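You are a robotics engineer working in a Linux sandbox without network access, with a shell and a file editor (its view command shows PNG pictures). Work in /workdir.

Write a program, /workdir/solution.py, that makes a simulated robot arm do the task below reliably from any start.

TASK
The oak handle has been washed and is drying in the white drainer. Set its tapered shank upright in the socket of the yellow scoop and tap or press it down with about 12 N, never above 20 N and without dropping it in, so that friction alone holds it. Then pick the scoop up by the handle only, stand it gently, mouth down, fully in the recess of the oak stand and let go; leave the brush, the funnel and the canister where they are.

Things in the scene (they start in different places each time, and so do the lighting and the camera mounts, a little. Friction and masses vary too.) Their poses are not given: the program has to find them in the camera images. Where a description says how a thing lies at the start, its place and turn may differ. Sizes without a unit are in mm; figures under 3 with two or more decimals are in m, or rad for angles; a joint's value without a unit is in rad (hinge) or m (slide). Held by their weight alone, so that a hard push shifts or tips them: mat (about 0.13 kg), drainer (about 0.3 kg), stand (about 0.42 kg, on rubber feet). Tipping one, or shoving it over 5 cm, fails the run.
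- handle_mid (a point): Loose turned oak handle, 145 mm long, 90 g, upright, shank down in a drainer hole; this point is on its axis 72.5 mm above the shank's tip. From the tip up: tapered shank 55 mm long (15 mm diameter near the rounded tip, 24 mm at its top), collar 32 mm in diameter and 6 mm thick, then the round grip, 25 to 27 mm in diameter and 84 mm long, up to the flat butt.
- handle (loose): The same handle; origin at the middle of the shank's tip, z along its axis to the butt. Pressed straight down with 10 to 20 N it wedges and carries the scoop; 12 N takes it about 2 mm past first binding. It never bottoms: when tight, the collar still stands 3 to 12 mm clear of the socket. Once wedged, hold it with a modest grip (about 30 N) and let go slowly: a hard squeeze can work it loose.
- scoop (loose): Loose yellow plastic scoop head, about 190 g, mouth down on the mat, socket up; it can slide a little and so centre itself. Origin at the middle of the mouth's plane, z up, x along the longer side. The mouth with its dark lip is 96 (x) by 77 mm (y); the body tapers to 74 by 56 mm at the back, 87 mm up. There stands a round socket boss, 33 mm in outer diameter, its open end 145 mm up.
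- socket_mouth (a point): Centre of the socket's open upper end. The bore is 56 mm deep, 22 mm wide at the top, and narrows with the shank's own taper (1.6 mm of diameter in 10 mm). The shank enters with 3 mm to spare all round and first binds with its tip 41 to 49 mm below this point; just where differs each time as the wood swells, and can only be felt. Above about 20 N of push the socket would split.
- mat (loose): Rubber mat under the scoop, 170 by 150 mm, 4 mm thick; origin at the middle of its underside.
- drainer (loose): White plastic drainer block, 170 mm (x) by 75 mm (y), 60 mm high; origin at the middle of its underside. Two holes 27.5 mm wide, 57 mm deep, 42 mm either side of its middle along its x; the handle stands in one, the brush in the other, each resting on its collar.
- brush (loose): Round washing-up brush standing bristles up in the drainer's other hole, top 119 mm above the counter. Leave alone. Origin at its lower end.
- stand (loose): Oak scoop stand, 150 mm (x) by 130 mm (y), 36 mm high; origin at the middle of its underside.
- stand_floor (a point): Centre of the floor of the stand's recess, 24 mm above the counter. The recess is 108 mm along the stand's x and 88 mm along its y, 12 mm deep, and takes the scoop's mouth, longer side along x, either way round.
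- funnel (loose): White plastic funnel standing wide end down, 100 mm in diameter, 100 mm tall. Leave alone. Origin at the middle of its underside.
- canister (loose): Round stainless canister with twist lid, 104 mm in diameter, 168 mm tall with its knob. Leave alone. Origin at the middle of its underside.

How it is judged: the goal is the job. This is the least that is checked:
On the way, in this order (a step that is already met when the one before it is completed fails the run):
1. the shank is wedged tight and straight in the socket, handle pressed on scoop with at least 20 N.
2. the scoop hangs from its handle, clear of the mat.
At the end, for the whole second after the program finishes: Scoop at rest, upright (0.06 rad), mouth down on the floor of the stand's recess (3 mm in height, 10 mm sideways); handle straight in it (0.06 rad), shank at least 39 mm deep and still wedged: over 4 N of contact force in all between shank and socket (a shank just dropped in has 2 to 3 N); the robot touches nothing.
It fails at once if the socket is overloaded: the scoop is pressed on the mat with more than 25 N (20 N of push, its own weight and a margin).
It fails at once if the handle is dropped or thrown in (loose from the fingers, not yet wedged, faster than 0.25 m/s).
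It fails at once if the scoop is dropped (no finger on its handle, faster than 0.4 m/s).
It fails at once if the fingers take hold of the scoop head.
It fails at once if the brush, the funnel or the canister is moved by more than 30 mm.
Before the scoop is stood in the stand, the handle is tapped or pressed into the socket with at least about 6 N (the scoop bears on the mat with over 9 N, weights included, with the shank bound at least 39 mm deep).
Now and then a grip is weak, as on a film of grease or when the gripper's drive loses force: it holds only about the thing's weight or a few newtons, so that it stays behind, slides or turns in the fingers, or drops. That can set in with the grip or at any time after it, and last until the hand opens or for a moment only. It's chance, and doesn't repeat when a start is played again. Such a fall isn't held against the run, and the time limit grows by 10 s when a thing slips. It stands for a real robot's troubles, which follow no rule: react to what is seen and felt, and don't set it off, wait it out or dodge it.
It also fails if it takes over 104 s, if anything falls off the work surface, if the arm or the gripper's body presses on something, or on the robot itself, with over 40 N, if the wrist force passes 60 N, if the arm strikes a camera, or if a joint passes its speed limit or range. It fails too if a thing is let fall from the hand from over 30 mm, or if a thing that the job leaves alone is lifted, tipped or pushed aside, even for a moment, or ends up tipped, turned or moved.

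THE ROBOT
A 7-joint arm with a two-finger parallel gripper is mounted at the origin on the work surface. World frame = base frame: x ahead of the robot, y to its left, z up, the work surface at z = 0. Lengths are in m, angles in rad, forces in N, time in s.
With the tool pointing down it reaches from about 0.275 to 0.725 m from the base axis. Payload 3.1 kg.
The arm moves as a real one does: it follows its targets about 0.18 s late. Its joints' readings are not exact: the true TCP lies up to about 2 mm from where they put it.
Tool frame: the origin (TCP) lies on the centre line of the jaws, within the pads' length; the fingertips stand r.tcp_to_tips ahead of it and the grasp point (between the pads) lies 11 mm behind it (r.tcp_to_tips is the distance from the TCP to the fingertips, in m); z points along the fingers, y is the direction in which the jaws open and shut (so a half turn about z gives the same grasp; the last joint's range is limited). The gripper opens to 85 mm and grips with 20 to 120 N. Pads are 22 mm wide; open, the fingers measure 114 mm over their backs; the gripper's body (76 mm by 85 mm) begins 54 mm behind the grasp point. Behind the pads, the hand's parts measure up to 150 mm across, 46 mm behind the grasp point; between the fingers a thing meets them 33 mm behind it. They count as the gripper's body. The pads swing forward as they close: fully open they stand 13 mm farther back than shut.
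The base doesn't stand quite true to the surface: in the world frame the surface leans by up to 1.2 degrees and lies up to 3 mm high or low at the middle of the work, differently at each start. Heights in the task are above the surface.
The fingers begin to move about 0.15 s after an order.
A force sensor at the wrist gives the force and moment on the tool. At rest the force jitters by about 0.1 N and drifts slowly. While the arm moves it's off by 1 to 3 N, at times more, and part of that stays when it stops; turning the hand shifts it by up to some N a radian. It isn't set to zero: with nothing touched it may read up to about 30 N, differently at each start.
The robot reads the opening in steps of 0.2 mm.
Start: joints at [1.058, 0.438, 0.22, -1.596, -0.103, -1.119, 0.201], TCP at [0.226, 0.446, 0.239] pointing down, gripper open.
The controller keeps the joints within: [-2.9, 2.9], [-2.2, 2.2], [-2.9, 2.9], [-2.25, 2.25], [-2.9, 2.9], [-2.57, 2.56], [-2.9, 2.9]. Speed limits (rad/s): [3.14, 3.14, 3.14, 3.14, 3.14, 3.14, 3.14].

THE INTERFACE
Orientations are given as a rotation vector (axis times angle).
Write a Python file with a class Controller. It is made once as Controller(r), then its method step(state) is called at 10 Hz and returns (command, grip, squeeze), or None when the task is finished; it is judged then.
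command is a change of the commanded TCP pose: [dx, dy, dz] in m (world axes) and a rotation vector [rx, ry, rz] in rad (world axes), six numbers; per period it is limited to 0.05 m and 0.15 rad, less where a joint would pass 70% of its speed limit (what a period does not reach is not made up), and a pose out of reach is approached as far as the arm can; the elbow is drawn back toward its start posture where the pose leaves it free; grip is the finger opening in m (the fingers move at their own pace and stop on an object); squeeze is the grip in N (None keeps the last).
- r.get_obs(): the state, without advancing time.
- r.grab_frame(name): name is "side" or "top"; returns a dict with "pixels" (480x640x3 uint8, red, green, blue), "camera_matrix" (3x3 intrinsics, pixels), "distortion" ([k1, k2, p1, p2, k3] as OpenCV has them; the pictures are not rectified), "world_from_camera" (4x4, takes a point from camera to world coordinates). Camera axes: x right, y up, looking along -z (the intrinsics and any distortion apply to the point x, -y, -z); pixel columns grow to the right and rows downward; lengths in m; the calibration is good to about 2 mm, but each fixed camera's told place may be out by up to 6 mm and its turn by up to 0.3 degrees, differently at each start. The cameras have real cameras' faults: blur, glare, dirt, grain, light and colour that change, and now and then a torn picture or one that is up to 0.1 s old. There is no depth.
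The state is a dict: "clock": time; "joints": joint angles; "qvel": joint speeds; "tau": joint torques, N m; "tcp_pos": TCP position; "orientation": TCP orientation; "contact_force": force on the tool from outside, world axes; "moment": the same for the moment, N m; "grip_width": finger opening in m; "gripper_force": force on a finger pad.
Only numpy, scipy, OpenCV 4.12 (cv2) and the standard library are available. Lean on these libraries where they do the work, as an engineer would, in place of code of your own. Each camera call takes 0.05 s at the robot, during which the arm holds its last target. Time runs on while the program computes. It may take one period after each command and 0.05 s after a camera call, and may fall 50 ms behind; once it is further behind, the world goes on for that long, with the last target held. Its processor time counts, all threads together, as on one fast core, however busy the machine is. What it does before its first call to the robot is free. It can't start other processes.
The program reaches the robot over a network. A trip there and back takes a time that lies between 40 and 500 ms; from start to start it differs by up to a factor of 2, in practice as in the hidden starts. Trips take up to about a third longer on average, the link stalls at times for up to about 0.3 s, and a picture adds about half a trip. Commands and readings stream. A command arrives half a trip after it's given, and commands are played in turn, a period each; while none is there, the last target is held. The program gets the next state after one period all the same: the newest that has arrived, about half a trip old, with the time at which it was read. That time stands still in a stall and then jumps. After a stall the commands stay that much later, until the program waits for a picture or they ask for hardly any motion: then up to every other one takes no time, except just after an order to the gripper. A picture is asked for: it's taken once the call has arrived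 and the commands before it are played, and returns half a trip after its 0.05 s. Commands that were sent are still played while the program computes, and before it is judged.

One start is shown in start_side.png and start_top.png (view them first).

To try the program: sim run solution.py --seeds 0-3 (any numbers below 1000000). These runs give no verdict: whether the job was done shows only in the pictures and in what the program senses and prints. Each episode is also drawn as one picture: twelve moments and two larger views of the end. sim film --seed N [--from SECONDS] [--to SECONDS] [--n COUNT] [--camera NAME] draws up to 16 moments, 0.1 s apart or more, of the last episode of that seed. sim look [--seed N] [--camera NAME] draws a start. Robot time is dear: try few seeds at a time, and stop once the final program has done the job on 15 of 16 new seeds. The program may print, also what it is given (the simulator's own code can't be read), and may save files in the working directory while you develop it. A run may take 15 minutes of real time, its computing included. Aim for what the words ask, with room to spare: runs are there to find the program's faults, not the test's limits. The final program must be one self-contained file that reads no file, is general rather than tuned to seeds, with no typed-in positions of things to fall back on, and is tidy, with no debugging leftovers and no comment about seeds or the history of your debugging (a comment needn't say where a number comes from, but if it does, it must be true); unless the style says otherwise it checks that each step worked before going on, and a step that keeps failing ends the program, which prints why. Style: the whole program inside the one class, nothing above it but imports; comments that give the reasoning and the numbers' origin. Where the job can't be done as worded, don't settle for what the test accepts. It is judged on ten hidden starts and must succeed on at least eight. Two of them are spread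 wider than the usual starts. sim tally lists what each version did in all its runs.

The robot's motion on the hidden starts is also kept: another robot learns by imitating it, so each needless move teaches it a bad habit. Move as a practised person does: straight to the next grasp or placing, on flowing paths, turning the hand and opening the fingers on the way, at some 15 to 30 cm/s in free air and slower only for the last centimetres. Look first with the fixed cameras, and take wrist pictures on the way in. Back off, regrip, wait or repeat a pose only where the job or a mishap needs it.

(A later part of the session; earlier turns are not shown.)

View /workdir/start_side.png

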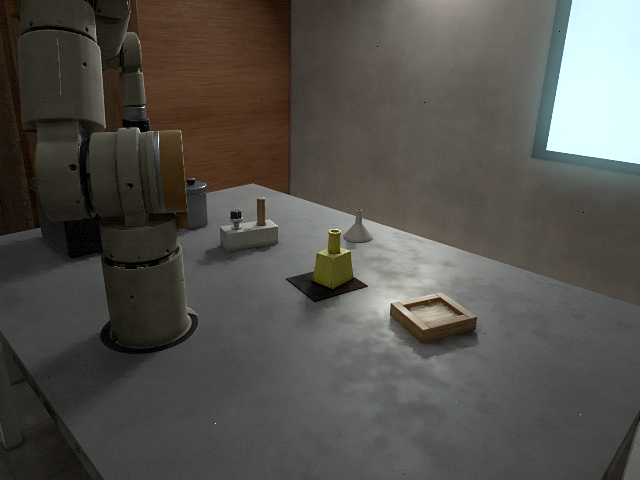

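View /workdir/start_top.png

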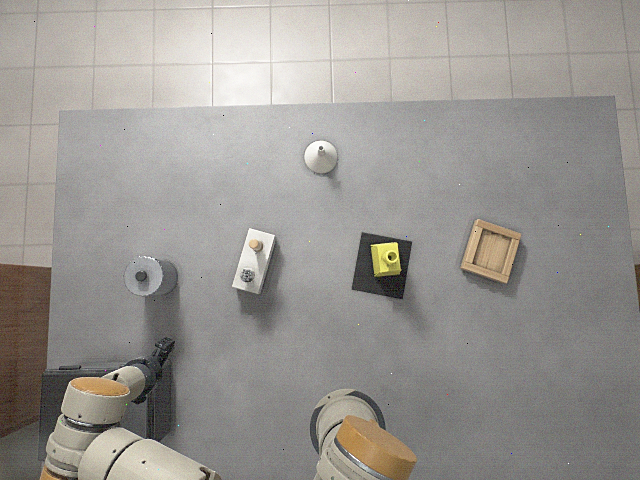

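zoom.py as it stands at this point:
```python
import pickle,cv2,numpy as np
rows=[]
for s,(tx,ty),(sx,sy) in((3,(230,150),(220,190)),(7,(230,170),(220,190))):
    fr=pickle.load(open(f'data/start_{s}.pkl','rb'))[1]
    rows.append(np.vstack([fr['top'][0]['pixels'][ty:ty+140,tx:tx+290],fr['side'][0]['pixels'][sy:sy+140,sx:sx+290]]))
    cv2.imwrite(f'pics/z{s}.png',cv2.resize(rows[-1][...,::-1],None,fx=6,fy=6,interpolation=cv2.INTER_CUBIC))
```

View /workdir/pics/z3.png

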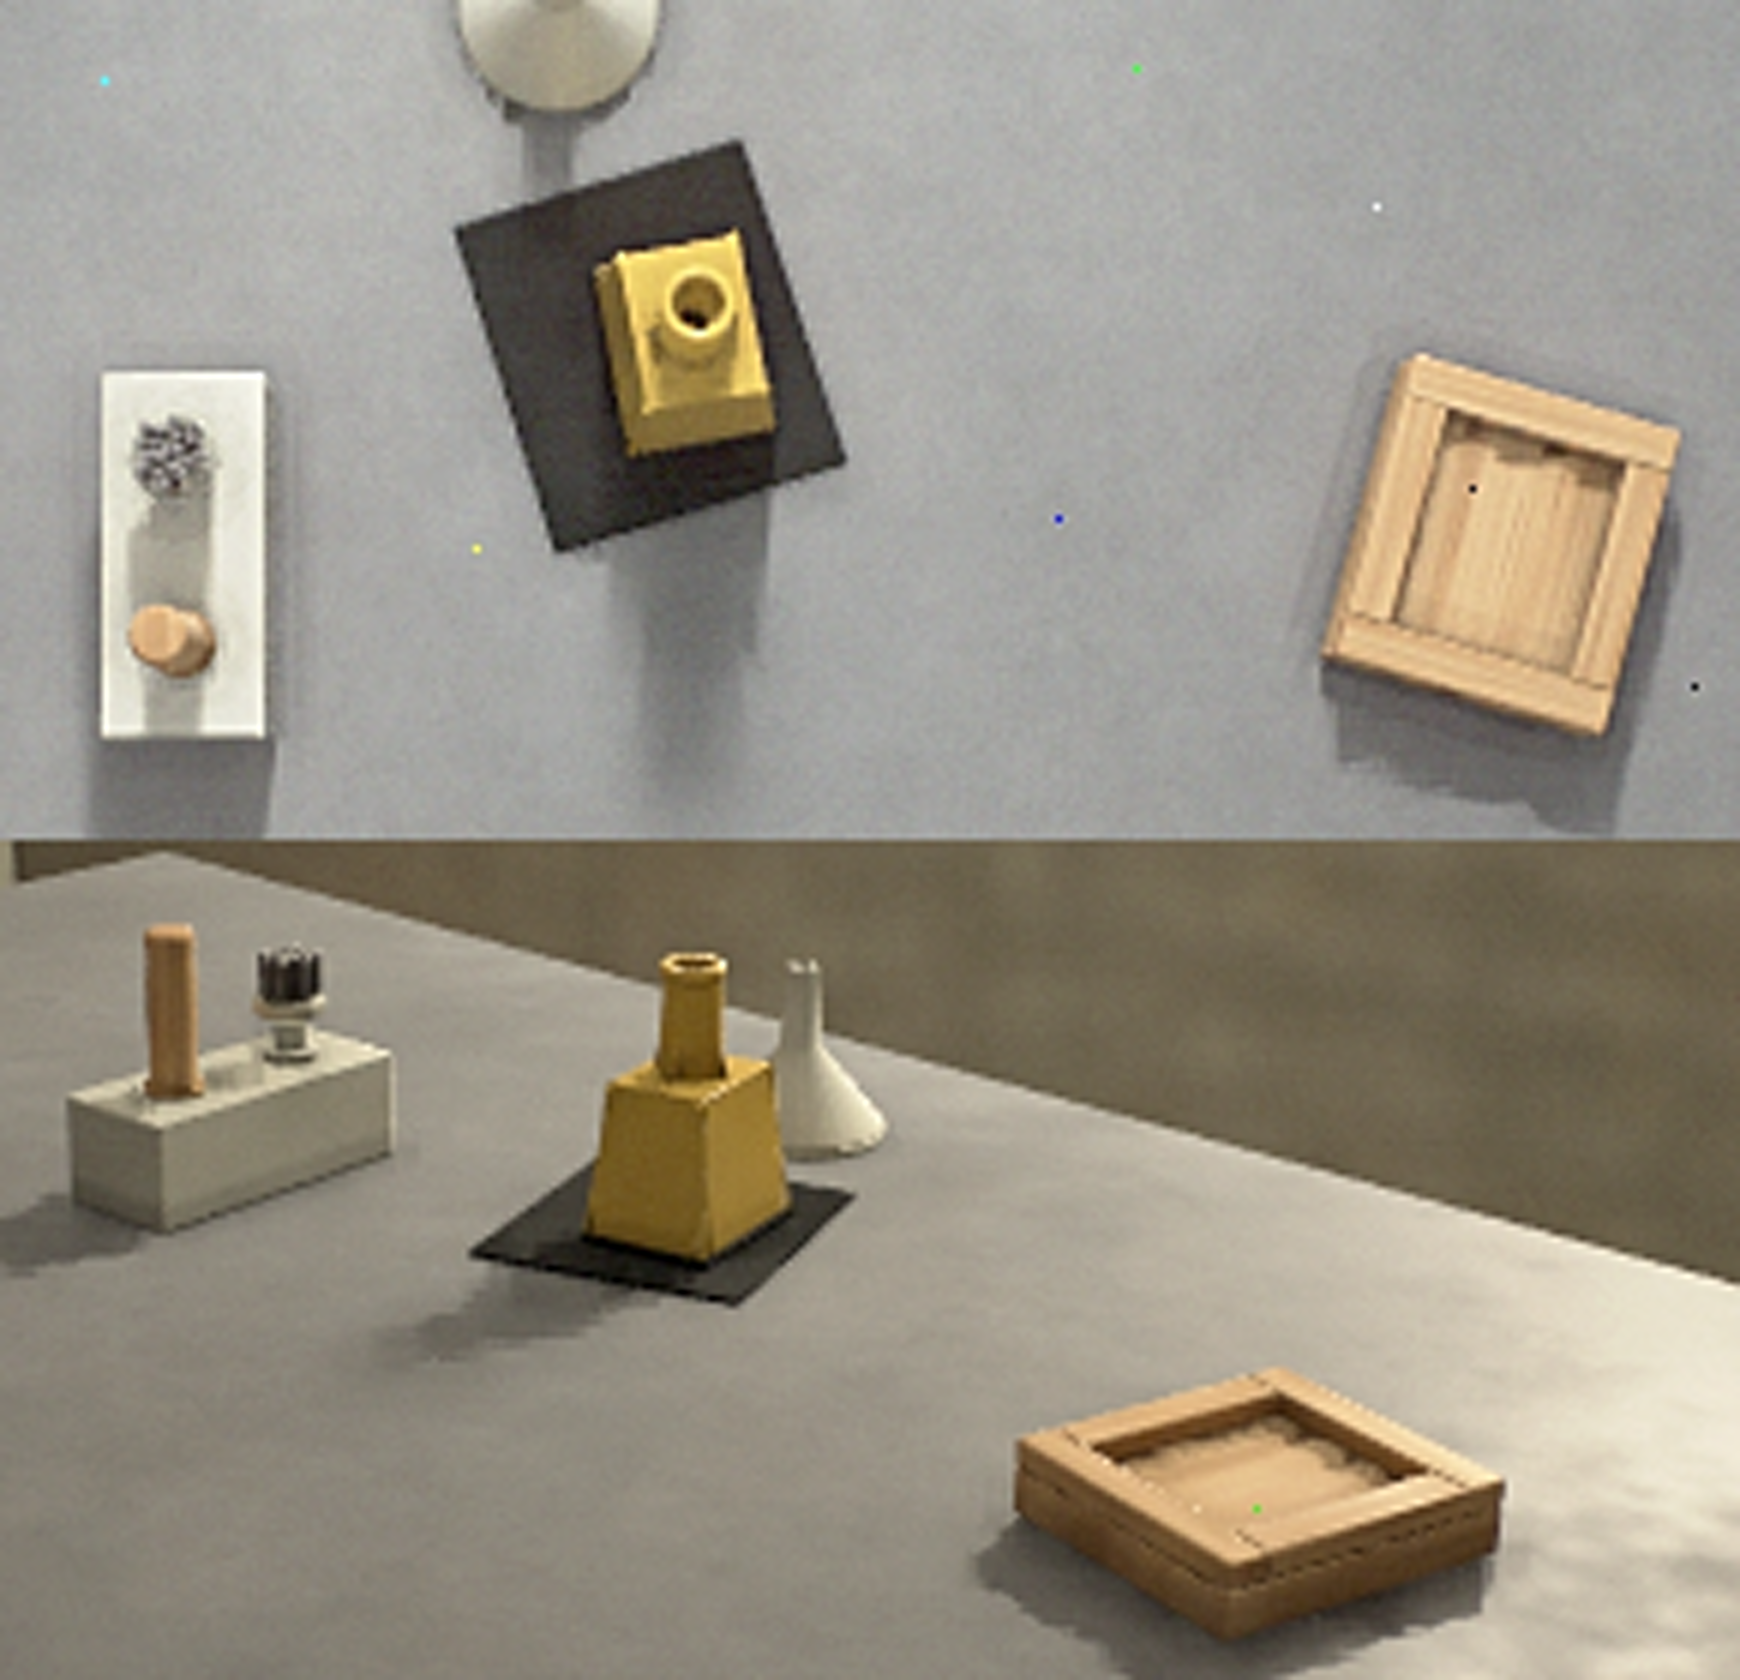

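```bash
cd /workdir; cat > zoom.py <<'E'
import pickle,cv2,numpy as np
def proj(f,p):
    T=f['world_from_camera'];q=(np.array(p)-T[:3,3])@T[:3,:3]*[1,-1,-1];u=f['camera_matrix']@q;return (u[:2]/u[2]).astype(int)
cols=[]
for s in (0,1,4,9,11,13):
    fr=pickle.load(open(f'data/start_{s}.pkl','rb'))[1]
    c=[]
    for n,z in(('top',0),('side',.08)):
        u,v=proj(fr[n][0],[0,0,z]);c.append(cv2.getRectSubPix(fr[n][0]['pixels'],(120,130),(float(u),float(v))))
    cols.append(np.hstack(c))
im=np.vstack([np.hstack(cols[i:i+2]) for i in (0,2,4)])
cv2.imwrite('pics/z.png',cv2.resize(im[...,::-1],None,fx=4,fy=4,interpolation=cv2.INTER_CUBIC))
rows=[]
for s in (11,9,13,6,23):
    fr=pickle.load(open(f'data/start_{s}.pkl','rb'))[1]
    a=[f['pixels'][150:340,160:510] for f in fr['top']]
    lab=cv2.cvtColor(cv2.GaussianBlur(a[0],(0,0),1),cv2.COLOR_RGB2LAB).astype(float)[...,2]
    b=np.clip((lab-np.median(lab))*6+60,0,255).astype(np.uint8)
    rows.append(np.hstack(a+[np.dstack([b]*3)]))
cv2.imwrite('pics/z2.png',cv2.resize(np.vstack(rows)[...,::-1],None,fx=1.8,fy=1.8,interpolation=cv2.INTER_CUBIC))
E
python3 zoom.py
```

View /workdir/pics/z.png

View /workdir/pics/z2.png

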